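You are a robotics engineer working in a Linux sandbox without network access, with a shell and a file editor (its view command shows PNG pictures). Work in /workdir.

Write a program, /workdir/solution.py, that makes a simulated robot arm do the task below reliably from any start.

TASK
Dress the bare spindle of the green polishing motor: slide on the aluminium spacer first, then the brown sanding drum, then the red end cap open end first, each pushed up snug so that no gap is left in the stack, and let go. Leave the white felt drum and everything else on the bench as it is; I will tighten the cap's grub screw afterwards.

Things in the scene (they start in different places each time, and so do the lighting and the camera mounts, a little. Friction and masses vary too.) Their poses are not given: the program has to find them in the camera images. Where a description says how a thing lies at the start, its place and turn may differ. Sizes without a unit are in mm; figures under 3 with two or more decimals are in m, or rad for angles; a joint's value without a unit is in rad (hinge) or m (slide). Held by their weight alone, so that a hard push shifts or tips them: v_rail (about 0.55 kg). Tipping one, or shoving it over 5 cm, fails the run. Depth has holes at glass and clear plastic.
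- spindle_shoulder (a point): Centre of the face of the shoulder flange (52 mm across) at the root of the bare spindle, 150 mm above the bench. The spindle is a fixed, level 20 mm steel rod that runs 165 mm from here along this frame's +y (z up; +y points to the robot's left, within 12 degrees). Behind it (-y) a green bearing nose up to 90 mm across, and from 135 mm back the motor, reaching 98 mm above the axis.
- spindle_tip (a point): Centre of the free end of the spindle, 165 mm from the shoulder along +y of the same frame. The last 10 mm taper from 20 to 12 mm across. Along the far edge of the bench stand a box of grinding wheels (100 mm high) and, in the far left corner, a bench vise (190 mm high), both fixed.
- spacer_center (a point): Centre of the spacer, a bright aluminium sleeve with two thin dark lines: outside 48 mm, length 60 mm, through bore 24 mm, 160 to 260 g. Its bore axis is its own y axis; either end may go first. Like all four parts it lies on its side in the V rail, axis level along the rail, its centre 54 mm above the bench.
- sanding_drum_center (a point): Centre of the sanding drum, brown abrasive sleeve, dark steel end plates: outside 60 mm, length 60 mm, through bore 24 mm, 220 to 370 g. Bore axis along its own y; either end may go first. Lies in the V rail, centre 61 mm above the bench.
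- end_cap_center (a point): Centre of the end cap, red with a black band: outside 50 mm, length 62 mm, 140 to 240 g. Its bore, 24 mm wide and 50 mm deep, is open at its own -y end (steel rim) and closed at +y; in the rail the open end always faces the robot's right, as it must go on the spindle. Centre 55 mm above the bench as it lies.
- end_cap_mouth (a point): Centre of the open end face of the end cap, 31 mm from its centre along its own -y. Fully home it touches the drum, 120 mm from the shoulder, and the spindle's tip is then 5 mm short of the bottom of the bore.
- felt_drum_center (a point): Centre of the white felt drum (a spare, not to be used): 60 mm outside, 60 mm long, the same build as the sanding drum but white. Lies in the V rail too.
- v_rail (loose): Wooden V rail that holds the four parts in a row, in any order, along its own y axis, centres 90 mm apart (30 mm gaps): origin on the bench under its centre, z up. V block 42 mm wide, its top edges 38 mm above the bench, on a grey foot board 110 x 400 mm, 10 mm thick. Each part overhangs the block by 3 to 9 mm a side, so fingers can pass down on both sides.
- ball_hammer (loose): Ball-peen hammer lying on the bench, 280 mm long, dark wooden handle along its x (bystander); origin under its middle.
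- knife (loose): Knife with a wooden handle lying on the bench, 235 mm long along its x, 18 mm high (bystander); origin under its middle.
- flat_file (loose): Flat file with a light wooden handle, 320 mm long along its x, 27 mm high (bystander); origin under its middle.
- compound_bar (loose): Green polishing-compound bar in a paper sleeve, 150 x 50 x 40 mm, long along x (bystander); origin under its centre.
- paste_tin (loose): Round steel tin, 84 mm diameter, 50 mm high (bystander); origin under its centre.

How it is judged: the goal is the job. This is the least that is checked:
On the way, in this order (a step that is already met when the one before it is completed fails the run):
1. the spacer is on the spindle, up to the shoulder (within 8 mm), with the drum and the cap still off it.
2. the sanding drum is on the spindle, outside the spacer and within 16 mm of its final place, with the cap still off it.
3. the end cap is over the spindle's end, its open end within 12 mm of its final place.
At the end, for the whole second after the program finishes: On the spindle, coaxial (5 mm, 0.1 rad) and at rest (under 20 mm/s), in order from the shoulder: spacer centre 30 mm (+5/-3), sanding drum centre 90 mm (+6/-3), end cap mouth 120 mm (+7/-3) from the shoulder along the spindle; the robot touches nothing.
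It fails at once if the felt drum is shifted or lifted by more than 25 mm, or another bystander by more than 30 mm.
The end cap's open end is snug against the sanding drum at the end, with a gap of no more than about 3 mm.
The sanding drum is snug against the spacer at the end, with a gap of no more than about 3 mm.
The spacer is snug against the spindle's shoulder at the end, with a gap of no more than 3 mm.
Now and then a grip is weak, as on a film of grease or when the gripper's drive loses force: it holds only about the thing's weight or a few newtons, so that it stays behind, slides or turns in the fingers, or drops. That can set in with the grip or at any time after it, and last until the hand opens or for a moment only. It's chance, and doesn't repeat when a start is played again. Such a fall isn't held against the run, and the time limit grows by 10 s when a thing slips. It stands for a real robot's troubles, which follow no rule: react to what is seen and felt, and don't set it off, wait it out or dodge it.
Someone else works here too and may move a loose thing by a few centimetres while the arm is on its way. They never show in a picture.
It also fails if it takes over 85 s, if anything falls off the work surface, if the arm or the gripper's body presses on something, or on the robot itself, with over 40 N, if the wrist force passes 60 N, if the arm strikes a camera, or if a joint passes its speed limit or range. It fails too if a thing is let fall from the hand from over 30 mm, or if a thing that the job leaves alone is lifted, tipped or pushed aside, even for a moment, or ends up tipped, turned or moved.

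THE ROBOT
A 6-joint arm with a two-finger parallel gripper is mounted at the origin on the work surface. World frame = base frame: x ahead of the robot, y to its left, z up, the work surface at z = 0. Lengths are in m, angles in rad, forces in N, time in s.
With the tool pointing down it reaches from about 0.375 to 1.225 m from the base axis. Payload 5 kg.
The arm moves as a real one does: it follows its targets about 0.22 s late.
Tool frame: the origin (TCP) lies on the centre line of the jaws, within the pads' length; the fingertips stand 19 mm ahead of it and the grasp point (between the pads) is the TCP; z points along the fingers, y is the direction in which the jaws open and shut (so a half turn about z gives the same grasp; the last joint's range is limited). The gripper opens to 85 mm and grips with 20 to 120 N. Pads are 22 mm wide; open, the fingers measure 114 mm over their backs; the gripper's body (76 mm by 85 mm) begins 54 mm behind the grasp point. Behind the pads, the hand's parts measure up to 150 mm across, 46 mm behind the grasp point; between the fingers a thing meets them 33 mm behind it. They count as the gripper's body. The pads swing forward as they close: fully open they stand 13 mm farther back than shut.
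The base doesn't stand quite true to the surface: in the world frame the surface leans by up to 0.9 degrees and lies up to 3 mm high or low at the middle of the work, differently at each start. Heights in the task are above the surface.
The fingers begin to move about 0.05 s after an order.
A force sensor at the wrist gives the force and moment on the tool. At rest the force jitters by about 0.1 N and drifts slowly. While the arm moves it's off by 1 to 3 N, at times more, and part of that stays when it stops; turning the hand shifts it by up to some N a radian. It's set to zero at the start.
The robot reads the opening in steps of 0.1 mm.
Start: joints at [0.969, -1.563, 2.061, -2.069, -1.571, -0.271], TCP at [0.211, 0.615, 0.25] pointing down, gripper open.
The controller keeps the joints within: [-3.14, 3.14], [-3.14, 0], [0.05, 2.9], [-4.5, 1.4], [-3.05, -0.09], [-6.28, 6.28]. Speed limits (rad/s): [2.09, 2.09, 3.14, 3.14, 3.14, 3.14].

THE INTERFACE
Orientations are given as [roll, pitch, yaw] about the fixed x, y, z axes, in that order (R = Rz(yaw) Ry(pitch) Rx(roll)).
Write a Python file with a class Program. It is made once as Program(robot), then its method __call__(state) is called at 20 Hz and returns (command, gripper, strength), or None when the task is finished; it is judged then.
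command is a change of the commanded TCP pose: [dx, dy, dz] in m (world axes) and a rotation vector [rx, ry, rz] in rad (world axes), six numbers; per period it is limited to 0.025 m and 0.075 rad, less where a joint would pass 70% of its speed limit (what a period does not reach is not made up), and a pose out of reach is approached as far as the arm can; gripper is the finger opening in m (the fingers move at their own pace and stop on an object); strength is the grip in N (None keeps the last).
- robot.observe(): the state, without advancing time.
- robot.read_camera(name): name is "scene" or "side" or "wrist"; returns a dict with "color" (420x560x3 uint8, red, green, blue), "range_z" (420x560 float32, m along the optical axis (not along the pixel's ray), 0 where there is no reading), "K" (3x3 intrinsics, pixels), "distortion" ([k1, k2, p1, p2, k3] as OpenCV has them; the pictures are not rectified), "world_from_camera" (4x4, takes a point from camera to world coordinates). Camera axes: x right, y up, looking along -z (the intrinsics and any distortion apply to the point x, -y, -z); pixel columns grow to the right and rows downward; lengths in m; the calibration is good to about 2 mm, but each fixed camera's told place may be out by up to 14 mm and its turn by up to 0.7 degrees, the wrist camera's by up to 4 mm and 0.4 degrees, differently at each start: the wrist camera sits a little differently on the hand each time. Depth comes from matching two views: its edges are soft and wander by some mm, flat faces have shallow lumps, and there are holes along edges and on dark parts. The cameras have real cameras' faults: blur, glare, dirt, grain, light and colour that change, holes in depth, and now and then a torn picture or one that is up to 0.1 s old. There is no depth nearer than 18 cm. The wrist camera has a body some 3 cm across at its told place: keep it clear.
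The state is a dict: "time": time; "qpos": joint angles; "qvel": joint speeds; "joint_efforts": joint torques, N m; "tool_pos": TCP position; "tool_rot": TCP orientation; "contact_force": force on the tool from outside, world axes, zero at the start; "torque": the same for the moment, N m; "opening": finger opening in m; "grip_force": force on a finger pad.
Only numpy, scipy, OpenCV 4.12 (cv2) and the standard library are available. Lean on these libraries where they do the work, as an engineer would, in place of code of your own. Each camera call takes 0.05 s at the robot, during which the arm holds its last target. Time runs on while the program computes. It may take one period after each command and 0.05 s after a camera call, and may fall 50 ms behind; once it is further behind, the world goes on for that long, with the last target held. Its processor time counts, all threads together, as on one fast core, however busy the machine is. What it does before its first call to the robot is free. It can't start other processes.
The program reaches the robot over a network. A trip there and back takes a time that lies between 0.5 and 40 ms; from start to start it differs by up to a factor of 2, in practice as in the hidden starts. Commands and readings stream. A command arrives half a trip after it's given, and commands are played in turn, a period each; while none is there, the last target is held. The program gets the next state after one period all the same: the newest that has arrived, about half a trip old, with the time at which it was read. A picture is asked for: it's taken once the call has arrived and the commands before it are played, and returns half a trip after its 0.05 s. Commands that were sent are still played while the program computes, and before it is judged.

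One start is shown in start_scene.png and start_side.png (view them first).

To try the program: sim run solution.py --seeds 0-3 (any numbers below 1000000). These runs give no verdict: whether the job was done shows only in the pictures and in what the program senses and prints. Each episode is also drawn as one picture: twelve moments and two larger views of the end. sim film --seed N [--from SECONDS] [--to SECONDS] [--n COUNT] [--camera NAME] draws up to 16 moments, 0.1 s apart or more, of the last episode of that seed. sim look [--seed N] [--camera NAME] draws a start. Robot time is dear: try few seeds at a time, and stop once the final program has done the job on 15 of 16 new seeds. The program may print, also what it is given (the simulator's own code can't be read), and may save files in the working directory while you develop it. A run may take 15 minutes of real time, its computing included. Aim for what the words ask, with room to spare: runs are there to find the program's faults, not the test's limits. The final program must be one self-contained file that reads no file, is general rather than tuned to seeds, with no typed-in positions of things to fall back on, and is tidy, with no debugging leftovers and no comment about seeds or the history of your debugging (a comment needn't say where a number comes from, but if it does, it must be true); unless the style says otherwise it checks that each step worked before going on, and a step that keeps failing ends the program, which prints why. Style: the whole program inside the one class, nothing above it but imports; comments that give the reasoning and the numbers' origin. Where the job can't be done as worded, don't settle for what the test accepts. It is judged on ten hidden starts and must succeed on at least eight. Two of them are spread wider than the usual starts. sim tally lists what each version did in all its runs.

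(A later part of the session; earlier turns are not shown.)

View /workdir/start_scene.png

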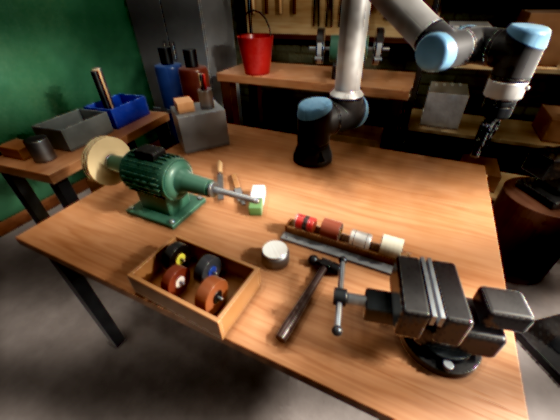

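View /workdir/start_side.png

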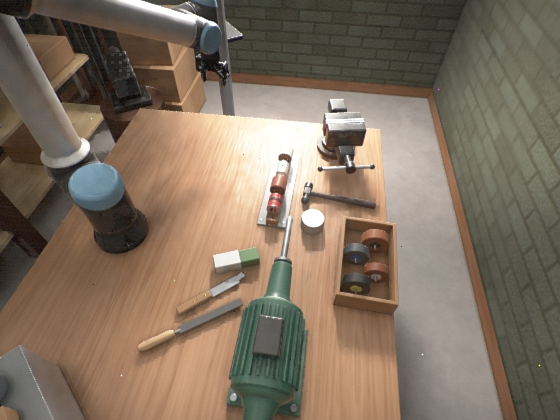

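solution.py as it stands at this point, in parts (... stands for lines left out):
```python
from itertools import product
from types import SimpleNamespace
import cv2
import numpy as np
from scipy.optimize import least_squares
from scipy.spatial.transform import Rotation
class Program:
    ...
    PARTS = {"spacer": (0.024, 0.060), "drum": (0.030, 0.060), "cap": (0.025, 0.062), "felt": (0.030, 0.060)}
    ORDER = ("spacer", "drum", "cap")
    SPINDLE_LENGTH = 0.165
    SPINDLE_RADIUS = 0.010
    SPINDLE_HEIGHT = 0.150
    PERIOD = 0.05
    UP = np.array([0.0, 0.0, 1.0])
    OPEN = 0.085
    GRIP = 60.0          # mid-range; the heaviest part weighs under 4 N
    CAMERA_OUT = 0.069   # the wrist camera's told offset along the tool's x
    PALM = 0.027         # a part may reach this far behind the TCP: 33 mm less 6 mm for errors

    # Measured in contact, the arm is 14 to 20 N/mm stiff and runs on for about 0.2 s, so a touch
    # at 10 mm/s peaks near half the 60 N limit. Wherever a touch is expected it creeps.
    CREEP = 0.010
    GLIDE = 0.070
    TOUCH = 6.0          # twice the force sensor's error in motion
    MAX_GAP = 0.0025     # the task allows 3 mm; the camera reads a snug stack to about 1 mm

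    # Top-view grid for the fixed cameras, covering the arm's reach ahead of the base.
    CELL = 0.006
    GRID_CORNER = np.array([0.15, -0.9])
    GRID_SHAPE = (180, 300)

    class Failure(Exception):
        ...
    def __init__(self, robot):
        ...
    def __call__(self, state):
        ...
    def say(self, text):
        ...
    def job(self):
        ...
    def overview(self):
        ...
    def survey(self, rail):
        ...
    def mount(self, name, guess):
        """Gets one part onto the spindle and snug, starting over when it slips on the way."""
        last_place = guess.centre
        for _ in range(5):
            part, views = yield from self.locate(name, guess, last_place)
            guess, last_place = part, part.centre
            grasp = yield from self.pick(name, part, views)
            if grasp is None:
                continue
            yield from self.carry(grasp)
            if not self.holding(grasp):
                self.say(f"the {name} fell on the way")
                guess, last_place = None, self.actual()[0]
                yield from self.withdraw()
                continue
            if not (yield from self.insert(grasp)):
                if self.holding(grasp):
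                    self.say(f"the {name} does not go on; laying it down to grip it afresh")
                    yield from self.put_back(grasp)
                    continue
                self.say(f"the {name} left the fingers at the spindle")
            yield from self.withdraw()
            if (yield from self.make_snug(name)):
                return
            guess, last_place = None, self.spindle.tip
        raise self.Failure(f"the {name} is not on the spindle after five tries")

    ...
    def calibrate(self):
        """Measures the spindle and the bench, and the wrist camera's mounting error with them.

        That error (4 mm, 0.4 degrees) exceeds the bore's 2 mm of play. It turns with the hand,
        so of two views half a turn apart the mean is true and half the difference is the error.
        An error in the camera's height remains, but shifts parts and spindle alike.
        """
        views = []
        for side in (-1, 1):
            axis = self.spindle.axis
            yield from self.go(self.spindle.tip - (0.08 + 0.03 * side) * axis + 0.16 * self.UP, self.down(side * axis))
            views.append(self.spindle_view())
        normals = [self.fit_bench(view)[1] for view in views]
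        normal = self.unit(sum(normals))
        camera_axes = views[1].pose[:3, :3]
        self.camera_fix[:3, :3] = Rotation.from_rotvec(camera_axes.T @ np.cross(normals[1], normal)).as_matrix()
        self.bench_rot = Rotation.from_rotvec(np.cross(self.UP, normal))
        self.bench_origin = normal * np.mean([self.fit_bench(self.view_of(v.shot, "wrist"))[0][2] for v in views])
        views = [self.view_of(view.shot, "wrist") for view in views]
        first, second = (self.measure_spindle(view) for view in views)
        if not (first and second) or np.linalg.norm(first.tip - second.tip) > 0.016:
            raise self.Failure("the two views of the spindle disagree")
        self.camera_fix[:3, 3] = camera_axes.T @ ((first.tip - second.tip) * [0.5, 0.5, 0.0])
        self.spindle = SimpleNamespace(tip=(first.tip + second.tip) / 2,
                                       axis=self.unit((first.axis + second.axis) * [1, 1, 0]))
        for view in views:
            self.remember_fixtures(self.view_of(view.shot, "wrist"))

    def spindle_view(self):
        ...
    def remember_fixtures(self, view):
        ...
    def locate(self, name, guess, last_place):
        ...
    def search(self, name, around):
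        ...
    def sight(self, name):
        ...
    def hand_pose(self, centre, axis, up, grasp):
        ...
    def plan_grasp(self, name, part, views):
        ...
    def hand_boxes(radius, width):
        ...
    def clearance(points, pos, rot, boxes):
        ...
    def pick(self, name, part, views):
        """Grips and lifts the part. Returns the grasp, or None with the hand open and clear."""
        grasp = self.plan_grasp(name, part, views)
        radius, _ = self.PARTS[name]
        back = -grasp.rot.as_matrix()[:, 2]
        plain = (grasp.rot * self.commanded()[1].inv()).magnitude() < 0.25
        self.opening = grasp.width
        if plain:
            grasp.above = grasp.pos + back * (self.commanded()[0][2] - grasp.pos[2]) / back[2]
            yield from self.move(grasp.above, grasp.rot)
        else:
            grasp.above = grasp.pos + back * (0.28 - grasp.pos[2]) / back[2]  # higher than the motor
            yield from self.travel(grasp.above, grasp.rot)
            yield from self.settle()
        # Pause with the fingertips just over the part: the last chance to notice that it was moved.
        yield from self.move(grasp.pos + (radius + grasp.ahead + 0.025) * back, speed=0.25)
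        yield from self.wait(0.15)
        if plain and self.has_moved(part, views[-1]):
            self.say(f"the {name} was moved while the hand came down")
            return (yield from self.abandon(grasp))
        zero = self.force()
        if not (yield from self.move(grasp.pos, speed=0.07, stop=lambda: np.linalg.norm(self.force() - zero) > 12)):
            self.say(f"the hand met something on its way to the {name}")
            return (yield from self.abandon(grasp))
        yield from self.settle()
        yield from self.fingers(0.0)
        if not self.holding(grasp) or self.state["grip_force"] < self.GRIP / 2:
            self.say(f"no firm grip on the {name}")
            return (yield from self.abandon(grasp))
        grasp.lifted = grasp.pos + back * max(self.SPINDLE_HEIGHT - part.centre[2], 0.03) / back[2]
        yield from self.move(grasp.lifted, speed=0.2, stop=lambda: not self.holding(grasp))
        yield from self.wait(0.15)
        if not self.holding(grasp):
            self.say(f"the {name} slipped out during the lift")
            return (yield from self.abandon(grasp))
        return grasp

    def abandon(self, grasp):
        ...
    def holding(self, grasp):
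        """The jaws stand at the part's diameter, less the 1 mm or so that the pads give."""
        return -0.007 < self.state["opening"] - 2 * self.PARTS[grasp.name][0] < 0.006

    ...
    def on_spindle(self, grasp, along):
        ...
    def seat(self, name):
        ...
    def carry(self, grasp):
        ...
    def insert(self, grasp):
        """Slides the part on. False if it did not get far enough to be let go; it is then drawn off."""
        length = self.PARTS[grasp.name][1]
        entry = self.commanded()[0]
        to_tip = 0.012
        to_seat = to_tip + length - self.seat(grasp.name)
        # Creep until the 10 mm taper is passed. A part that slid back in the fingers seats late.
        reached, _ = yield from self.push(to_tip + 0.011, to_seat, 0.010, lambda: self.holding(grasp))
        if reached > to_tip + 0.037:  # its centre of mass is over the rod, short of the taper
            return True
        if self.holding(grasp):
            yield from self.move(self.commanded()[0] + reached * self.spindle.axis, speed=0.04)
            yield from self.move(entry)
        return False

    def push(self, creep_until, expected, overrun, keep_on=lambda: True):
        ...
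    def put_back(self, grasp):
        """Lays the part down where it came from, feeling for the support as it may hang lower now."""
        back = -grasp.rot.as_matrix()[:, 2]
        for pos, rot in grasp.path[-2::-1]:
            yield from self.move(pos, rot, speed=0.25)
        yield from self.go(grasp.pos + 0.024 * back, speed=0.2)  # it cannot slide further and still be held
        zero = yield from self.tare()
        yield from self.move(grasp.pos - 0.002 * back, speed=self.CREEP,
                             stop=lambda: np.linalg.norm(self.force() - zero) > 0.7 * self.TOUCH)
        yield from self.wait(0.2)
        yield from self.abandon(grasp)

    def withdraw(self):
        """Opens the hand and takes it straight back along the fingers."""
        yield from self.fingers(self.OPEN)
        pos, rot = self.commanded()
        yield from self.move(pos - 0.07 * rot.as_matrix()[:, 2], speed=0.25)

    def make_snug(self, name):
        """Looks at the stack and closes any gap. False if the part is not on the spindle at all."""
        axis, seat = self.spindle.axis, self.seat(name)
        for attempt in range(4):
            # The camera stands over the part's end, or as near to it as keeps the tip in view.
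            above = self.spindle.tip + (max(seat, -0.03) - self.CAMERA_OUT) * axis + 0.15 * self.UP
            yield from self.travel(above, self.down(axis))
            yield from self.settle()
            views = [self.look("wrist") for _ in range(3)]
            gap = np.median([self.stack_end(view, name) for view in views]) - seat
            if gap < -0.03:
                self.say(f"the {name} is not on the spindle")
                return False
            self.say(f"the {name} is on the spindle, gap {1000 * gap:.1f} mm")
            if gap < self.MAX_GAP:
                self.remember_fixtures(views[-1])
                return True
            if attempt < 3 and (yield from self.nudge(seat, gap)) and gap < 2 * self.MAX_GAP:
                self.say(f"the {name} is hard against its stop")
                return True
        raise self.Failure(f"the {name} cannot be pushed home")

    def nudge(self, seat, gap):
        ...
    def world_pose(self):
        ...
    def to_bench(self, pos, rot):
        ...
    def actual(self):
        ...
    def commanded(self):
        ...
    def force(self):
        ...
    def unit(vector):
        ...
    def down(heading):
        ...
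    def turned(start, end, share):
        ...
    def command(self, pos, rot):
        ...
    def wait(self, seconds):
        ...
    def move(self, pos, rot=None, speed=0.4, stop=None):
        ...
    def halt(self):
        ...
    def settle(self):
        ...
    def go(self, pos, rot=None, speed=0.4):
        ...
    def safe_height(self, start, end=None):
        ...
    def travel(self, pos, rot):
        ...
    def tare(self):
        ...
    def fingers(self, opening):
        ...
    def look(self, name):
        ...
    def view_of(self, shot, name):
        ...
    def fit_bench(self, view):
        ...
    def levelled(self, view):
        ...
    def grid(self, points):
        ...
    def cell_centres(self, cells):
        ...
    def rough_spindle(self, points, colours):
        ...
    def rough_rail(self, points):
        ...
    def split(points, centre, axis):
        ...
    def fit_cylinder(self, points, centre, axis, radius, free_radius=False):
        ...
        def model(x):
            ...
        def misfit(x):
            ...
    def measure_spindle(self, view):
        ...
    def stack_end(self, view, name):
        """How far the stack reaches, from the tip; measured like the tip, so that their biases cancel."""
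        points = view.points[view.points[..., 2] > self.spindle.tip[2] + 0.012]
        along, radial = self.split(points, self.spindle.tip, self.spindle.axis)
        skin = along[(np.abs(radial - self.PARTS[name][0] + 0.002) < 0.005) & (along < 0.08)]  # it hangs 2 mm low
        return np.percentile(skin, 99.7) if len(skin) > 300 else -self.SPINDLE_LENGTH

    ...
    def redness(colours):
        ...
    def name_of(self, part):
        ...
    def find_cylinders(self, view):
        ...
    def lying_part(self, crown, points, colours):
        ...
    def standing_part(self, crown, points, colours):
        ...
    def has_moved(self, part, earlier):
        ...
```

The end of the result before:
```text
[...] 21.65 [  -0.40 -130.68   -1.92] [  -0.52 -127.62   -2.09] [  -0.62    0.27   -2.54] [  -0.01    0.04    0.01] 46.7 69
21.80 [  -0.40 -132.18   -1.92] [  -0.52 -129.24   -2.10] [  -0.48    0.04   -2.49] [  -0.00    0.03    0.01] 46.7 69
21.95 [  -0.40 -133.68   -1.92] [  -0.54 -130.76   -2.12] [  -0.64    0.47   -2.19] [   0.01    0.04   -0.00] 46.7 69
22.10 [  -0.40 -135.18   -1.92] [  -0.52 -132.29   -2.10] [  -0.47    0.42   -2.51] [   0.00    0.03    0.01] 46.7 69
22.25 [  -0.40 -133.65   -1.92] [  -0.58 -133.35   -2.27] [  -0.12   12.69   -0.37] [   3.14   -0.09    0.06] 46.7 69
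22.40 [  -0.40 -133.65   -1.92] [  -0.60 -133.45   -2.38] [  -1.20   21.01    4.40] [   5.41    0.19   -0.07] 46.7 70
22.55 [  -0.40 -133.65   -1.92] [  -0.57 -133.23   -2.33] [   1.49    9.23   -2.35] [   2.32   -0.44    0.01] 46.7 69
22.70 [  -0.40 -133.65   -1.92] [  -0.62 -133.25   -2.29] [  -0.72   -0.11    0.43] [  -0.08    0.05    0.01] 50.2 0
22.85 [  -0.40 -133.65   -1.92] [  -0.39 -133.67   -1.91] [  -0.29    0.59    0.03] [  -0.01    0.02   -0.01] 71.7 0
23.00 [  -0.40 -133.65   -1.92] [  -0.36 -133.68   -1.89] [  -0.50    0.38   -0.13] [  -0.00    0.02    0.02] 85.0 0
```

```bash
cd /workdir; cat > ed.py <<'E'
s=open('solution.py').read()
def rep(a,b):
    global s
    assert s.count(a)==1,(s.count(a),a)
    s=s.replace(a,b)
E
cat ed.py - > e1.py <<'E'
rep('''            if not (yield from self.insert(grasp)):
                if self.holding(grasp):
                    self.say(f"the {name} does not go on; laying it down to grip it afresh")
                    yield from self.put_back(grasp)
                    continue
                self.say(f"the {name} left the fingers at the spindle")
            yield from self.withdraw()
            if (yield from self.make_snug(name)):
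''','''            on_rod, seated = yield from self.insert(grasp)
            if not on_rod and self.holding(grasp):
                self.say(f"the {name} does not go on; laying it down to grip it afresh")
                yield from self.put_back(grasp)
                continue
            yield from self.withdraw()
            if (yield from self.make_snug(name, seated)):
''')
rep('''        """Slides the part on. False if it did not get far enough to be let go; it is then drawn off."""''',
'''        """Slides the part on, or draws it off again if it is blocked early.

        Returns whether it is far enough on to be let go, and whether it was felt to seat.
        """''')
rep('''        reached, _ = yield from self.push(to_tip + 0.011, to_seat, 0.010, lambda: self.holding(grasp))
        if reached > to_tip + 0.037:  # its centre of mass is over the rod, short of the taper
            return True
''','''        reached, stopped = yield from self.push(to_tip + 0.011, to_seat, 0.008, lambda: self.holding(grasp))
        if reached > to_tip + 0.037:  # well over half its length is on the rod
            return True, stopped and abs(reached - to_seat) < 0.005
''')
rep('''            yield from self.move(entry)
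        return False
''','''            yield from self.move(entry)
        return False, False
''')
rep('''    def make_snug(self, name):
        """Looks at the stack and closes any gap. False if the part is not on the spindle at all."""''',
'''    def make_snug(self, name, seated):
        """Pushes until the part has been both felt and seen to be home. False if it is not on at all."""''')
rep('''            self.say(f"the {name} is on the spindle, gap {1000 * gap:.1f} mm")
            if gap < self.MAX_GAP:
                self.remember_fixtures(views[-1])
                return True
            if attempt < 3 and (yield from self.nudge(seat, gap)) and gap < 2 * self.MAX_GAP:
                self.say(f"the {name} is hard against its stop")
                return True
''','''            self.say(f"the {name} is on the spindle, gap {1000 * gap:.1f} mm, {'' if seated else 'not '}felt to seat")
            if seated and gap < self.MAX_GAP:
                self.remember_fixtures(views[-1])
                return True
            if attempt < 3:
                seated = yield from self.nudge(seat, gap)
''')
rep('''            yield from self.move(pos, rot, speed=0.25)
        yield from self.go(grasp.pos + 0.024 * back, speed=0.2)  # it cannot slide further and still be held
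''','''            yield from self.move(pos, rot, speed=0.25)
        yield from self.settle()
        if not self.holding(grasp):
            return (yield from self.abandon(grasp))
        yield from self.go(grasp.pos + 0.024 * back, speed=0.2)  # it cannot slide further and still be held
''')
rep('''        if not self.holding(grasp) or self.state["grip_force"] < self.GRIP / 2:
''','''        # In a good grip the pads give by about 1 mm and the force is the one asked for.
        if abs(self.state["opening"] - 2 * radius + 0.001) > 0.003 or self.state["grip_force"] < self.GRIP / 2:
''')
rep('''        """The jaws stand at the part's diameter, less the 1 mm or so that the pads give."""
        return -0.007 < self.state["opening"] - 2 * self.PARTS[grasp.name][0] < 0.006
''','''        """Whether the part is still between the jaws, if only by an edge: empty, they run shut."""
        return self.state["opening"] > 1.3 * self.PARTS[grasp.name][0]
''')
rep('''        for view in views:
            self.remember_fixtures(self.view_of(view.shot, "wrist"))
''','''        views = [self.view_of(view.shot, "wrist") for view in views]
        # The thin tip reads up to 2 mm short; the shoulder's face, around the rod, is the better datum.
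        points = np.vstack([view.points[view.points[..., 2] > self.spindle.tip[2] + 0.005] for view in views])
        along, radial = self.split(points, self.spindle.tip, self.spindle.axis)
        face = along[(np.abs(radial - 0.018) < 0.004) & (np.abs(along + self.SPINDLE_LENGTH) < 0.006)]
        if len(face) > 50:
            self.spindle.tip += (np.median(face) + self.SPINDLE_LENGTH) * self.spindle.axis
        for view in views:
            self.remember_fixtures(view)
''')
rep('''"""How far the stack reaches, from the tip; measured like the tip, so that their biases cancel."""''','''"""How far the stack reaches, measured from the tip."""''')
rep('''0.0025     # the task allows 3 mm; the camera reads a snug stack to about 1 mm''','''0.002      # the task allows 3 mm; the camera reads a snug stack to about 1 mm''')
open('solution.py','w').write(s)
E
python3 e1.py; cat solution.py dev_tail.py dev_log.py > dev.py; sim run dev.py --seeds 5-10 | cut -c1-190
```

```text
seed 5: ran (55.25 s, 0.12 s of it while the program computed)
  peaks (forces smoothed over 0.04 s; joint_speed as a share of its limit): {'wrist_N': 23.33, 'joint_speed': 0.4}
  printed:
      2.7 s    survey felt:[0.4963 0.3414],0.04 drum:[0.5288 0.1682],0.40 cap:[0.5123 0.2528],0.53 spacer:[0.545 0.078],0.04
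     11.7 s    plan spacer c=[0.5466 0.0748 0.0531] a=[-0.1765  0.9843  0.0003] r=0.0238 red=0.04/0.22 tilt=0.00 lean=0.00 flip=1 ahead=-0.0030 room=0.0101
     23.0 s    push -0.2 mm past expected, stop=True aside=[ 0.  0. -0.] open=0.0471 gf=62
     25.1 s  the spacer is on the spindle, gap 0.2 mm, felt to seat
     26.9 s    plan drum c=[0.5293 0.1653 0.0607] a=[-0.1934  0.9811  0.0004] r=0.0304 red=0.40/0.22 tilt=0.00 lean=0.00 flip=1 ahead=0.0030 room=0.0300
     37.6 s    push -0.1 mm past expected, stop=True aside=[-0.  0.  0.] open=0.0589 gf=65
     39.5 s  the drum is on the spindle, gap -0.9 mm, felt to seat
     41.6 s    plan cap c=[0.5131 0.251  0.0555] a=[-0.1817  0.9834 -0.0006] r=0.0249 red=0.57/0.22 tilt=0.00 lean=0.00 flip=1 ahead=-0.0020 room=0.0144
     51.6 s    push -0.3 mm past expected, stop=True aside=[-0.  0.  0.] open=0.0491 gf=62
     53.7 s  the cap is on the spindle, gap -1.1 mm, felt to seat
     53.7 s  done: spacer, drum and cap are on the spindle and snug
    d/r_218582346.pkl
seed 6: ran (55.97 s, 0.12 s of it while the program computed)
  peaks (forces smoothed over 0.04 s; joint_speed as a share of its limit): {'wrist_N': 24.44, 'joint_speed': 0.41}
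  printed:
      2.5 s    survey felt:[0.3985 0.3814],0.01 drum:[0.4057 0.2949],0.19 cap:[0.4124 0.2074],0.27 spacer:[0.4202 0.1147],0.02
     11.4 s    plan spacer c=[0.4206 0.1158 0.0524] a=[-0.0675  0.9977  0.0016] r=0.0237 red=0.02/0.10 tilt=0.00 lean=0.00 flip=1 ahead=-0.0030 room=0.0135
     23.0 s    push -0.5 mm past expected, stop=True aside=[0. 0. 0.] open=0.0469 gf=62
     25.0 s  the spacer is on the spindle, gap 0.5 mm, felt to seat
     27.1 s    plan drum c=[0.4052 0.2965 0.0601] a=[-0.0786  0.9969 -0.0002] r=0.0300 red=0.21/0.10 tilt=0.00 lean=0.00 flip=1 ahead=0.0030 room=0.0253
     38.3 s    push -0.7 mm past expected, stop=True aside=[ 0. -0.  0.] open=0.0587 gf=65
     40.3 s  the drum is on the spindle, gap -0.7 mm, felt to seat
     42.3 s    plan cap c=[0.4139 0.2075 0.0548] a=[-0.0746  0.9972 -0.0023] r=0.0249 red=0.35/0.10 tilt=0.00 lean=0.00 flip=1 ahead=-0.0020 room=0.0216
     52.3 s    push -0.4 mm past expected, stop=True aside=[ 0. -0.  0.] open=0.0489 gf=62
     54.4 s  the cap is on the spindle, gap -1.5 mm, felt to seat
     54.4 s  done: spacer, drum and cap are on the spindle and snug
    d/r_218597452.pkl
seed 7: ran (57.14 s, 0.15 s of it while the program computed)
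  peaks (forces smoothed over 0.04 s; joint_speed as a share of its limit): {'wrist_N': 23.08, 'joint_speed': 0.49}
  printed:
      2.4 s    survey felt:[0.3787 0.3202],-0.03 drum:[0.4661 0.1644],0.18 spacer:[0.3323 0.4019],-0.01 cap:[0.4217 0.2433],0.41
     12.3 s    plan spacer c=[0.3332 0.4062 0.0533] a=[-0.4876  0.873   0.0017] r=0.0233 red=-0.02/0.08 tilt=0.00 lean=0.00 flip=1 ahead=-0.0030 room=0.0144
     24.7 s    push -0.8 mm past expected, stop=True aside=[-0. -0.  0.] open=0.0470 gf=62
     26.8 s  the spacer is on the spindle, gap -0.1 mm, felt to seat
     28.6 s    plan drum c=[0.4682 0.1668 0.061 ] a=[-0.4796  0.8775 -0.0007] r=0.0294 red=0.23/0.08 tilt=0.00 lean=0.00 flip=1 ahead=0.0030 room=0.0322
     39.3 s    push -0.3 mm past expected, stop=True aside=[ 0. -0.  0.] open=0.0588 gf=65
     41.3 s  the drum is on the spindle, gap -0.1 mm, felt to seat
     43.4 s    plan cap c=[0.424  0.247  0.0557] a=[-0.4939  0.8695 -0.0004] r=0.0245 red=0.40/0.08 tilt=0.00 lean=0.00 flip=1 ahead=-0.0020 room=0.0140
     53.5 s    push -0.2 mm past expected, stop=True aside=[ 0. -0.  0.] open=0.0490 gf=62
     55.6 s  the cap is on the spindle, gap -1.3 mm, felt to seat
     55.6 s  done: spacer, drum and cap are on the spindle and snug
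    d/r_218602803.pkl
seed 8: ran (56.23 s, 0.11 s of it while the program computed)
  peaks (forces smoothed over 0.04 s; joint_speed as a share of its limit): {'wrist_N': 21.14, 'joint_speed': 0.4}
  printed:
      2.4 s    survey drum:[0.548  0.4581],0.22 felt:[0.5382 0.3675],0.02 cap:[0.5282 0.282 ],0.35 spacer:[0.5184 0.1931],0.03
     11.2 s    plan spacer c=[0.5201 0.1941 0.0533] a=[ 0.1129  0.9935 -0.0109] r=0.0236 red=0.03/0.12 tilt=0.01 lean=0.00 flip=1 ahead=-0.0030 room=0.0116
     22.6 s    push -1.2 mm past expected, stop=True aside=[0. 0. 0.] open=0.0470 gf=62
     24.6 s  the spacer is on the spindle, gap 1.3 mm, felt to seat
     27.1 s    plan drum c=[0.548  0.4608 0.061 ] a=[ 0.1121  0.9937 -0.0073] r=0.0298 red=0.25/0.12 tilt=0.01 lean=0.00 flip=1 ahead=0.0030 room=0.0264
     38.6 s    push -1.4 mm past expected, stop=True aside=[0. 0. 0.] open=0.0588 gf=65
     40.6 s  the drum is on the spindle, gap 0.2 mm, felt to seat
     42.7 s    plan cap c=[0.5299 0.283  0.0557] a=[ 0.1185  0.9929 -0.0056] r=0.0248 red=0.41/0.12 tilt=0.01 lean=0.00 flip=1 ahead=-0.0020 room=0.0102
     52.6 s    push -1.2 mm past expected, stop=True aside=[0. 0. 0.] open=0.0490 gf=62
     54.7 s  the cap is on the spindle, gap 0.1 mm, felt to seat
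     54.7 s  done: spacer, drum and cap are on the spindle and snug
    d/r_218599309.pkl
seed 9: ran (62.85 s, 0.07 s of it while the program computed)
  peaks (forces smoothed over 0.04 s; joint_speed as a share of its limit): {'wrist_N': 25.36, 'joint_speed': 0.4}
  printed:
      2.6 s    survey drum:[0.4751 0.2597],0.20 felt:[0.5104 0.0875],0.03 cap:[0.4931 0.1752],0.35 spacer:[0.4577 0.3516],0.03
     12.1 s    plan spacer c=[0.4552 0.3495 0.0536] a=[-0.1849  0.9828  0.0002] r=0.0236 red=0.04/0.11 tilt=0.00 lean=0.00 flip=1 ahead=-0.0030 room=0.0147
     24.8 s    push 6.6 mm past expected, stop=False aside=[-0.  0.  0.] open=0.0470 gf=62
     26.8 s  the spacer is on the spindle, gap 0.6 mm, not felt to seat
     31.1 s    push -0.5 mm past expected, stop=True aside=[-0.  0.  0.] open=0.0300 gf=4
     32.9 s  the spacer is on the spindle, gap 0.5 mm, felt to seat
     34.9 s    plan drum c=[0.4745 0.2579 0.0613] a=[-0.1871  0.9823 -0.0006] r=0.0296 red=0.24/0.11 tilt=0.00 lean=0.00 flip=1 ahead=0.0030 room=0.0203
     45.9 s    push -1.1 mm past expected, stop=True aside=[ 0. -0. -0.] open=0.0588 gf=65
     47.8 s  the drum is on the spindle, gap -0.1 mm, felt to seat
     49.7 s    plan cap c=[0.4922 0.1738 0.0561] a=[-0.186   0.9825 -0.0131] r=0.0246 red=0.28/0.11 tilt=0.01 lean=0.00 flip=1 ahead=-0.0020 room=0.0186
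     59.4 s    push -1.2 mm past expected, stop=True aside=[-0.  0.  0.] open=0.0490 gf=62
     61.3 s  the cap is on the spindle, gap -0.5 mm, felt to seat
     61.3 s  done: spacer, drum and cap are on the spindle and snug
    d/r_218907392.pkl
seed 10: ran (56.08 s, 0.11 s of it while the program computed)
  peaks (forces smoothed over 0.04 s; joint_speed as a share of its limit): {'wrist_N': 25.35, 'joint_speed': 0.41}
  printed:
      2.5 s    survey felt:[0.4281 0.1883],0.02 drum:[0.4104 0.1012],0.28 cap:[0.4629 0.3637],0.43 spacer:[0.4456 0.2794],0.04
     11.5 s    plan spacer c=[0.4505 0.2815 0.0528] a=[0.199 0.98  0.002] r=0.0231 red=0.03/0.16 tilt=0.00 lean=0.00 flip=1 ahead=-0.0030 room=0.0168
     23.3 s    push -1.4 mm past expected, stop=True aside=[0. 0. 0.] open=0.0471 gf=62
     25.3 s  the spacer is on the spindle, gap 0.4 mm, felt to seat
     27.1 s    plan drum c=[0.4157 0.1022 0.0605] a=[ 0.1891  0.982  -0.0003] r=0.0297 red=0.28/0.16 tilt=0.00 lean=0.00 flip=1 ahead=0.0030 room=0.0238
     37.8 s    push -0.9 mm past expected, stop=True aside=[0. 0. 0.] open=0.0589 gf=65
     39.8 s  the drum is on the spindle, gap -0.2 mm, felt to seat
     42.1 s    plan cap c=[0.4679 0.3666 0.0553] a=[ 0.1918  0.9814 -0.0007] r=0.0240 red=0.44/0.16 tilt=0.00 lean=0.00 flip=1 ahead=-0.0020 room=0.0230
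     52.4 s    push -1.1 mm past expected, stop=True aside=[0. 0. 0.] open=0.0491 gf=62
     54.5 s  the cap is on the spindle, gap -0.9 mm, felt to seat
     54.5 s  done: spacer, drum and cap are on the spindle and snug
    d/r_218860497.pkl
seed 5 drawn, picture: /workdir/pics/film_17_5.png
seed 6 drawn, picture: /workdir/pics/film_17_6.png
seed 7 drawn, picture: /workdir/pics/film_17_7.png
seed 8 drawn, picture: /workdir/pics/film_17_8.png
seed 9 drawn, picture: /workdir/pics/film_17_9.png
seed 10 drawn, picture: /workdir/pics/film_17_10.png
6 run
```

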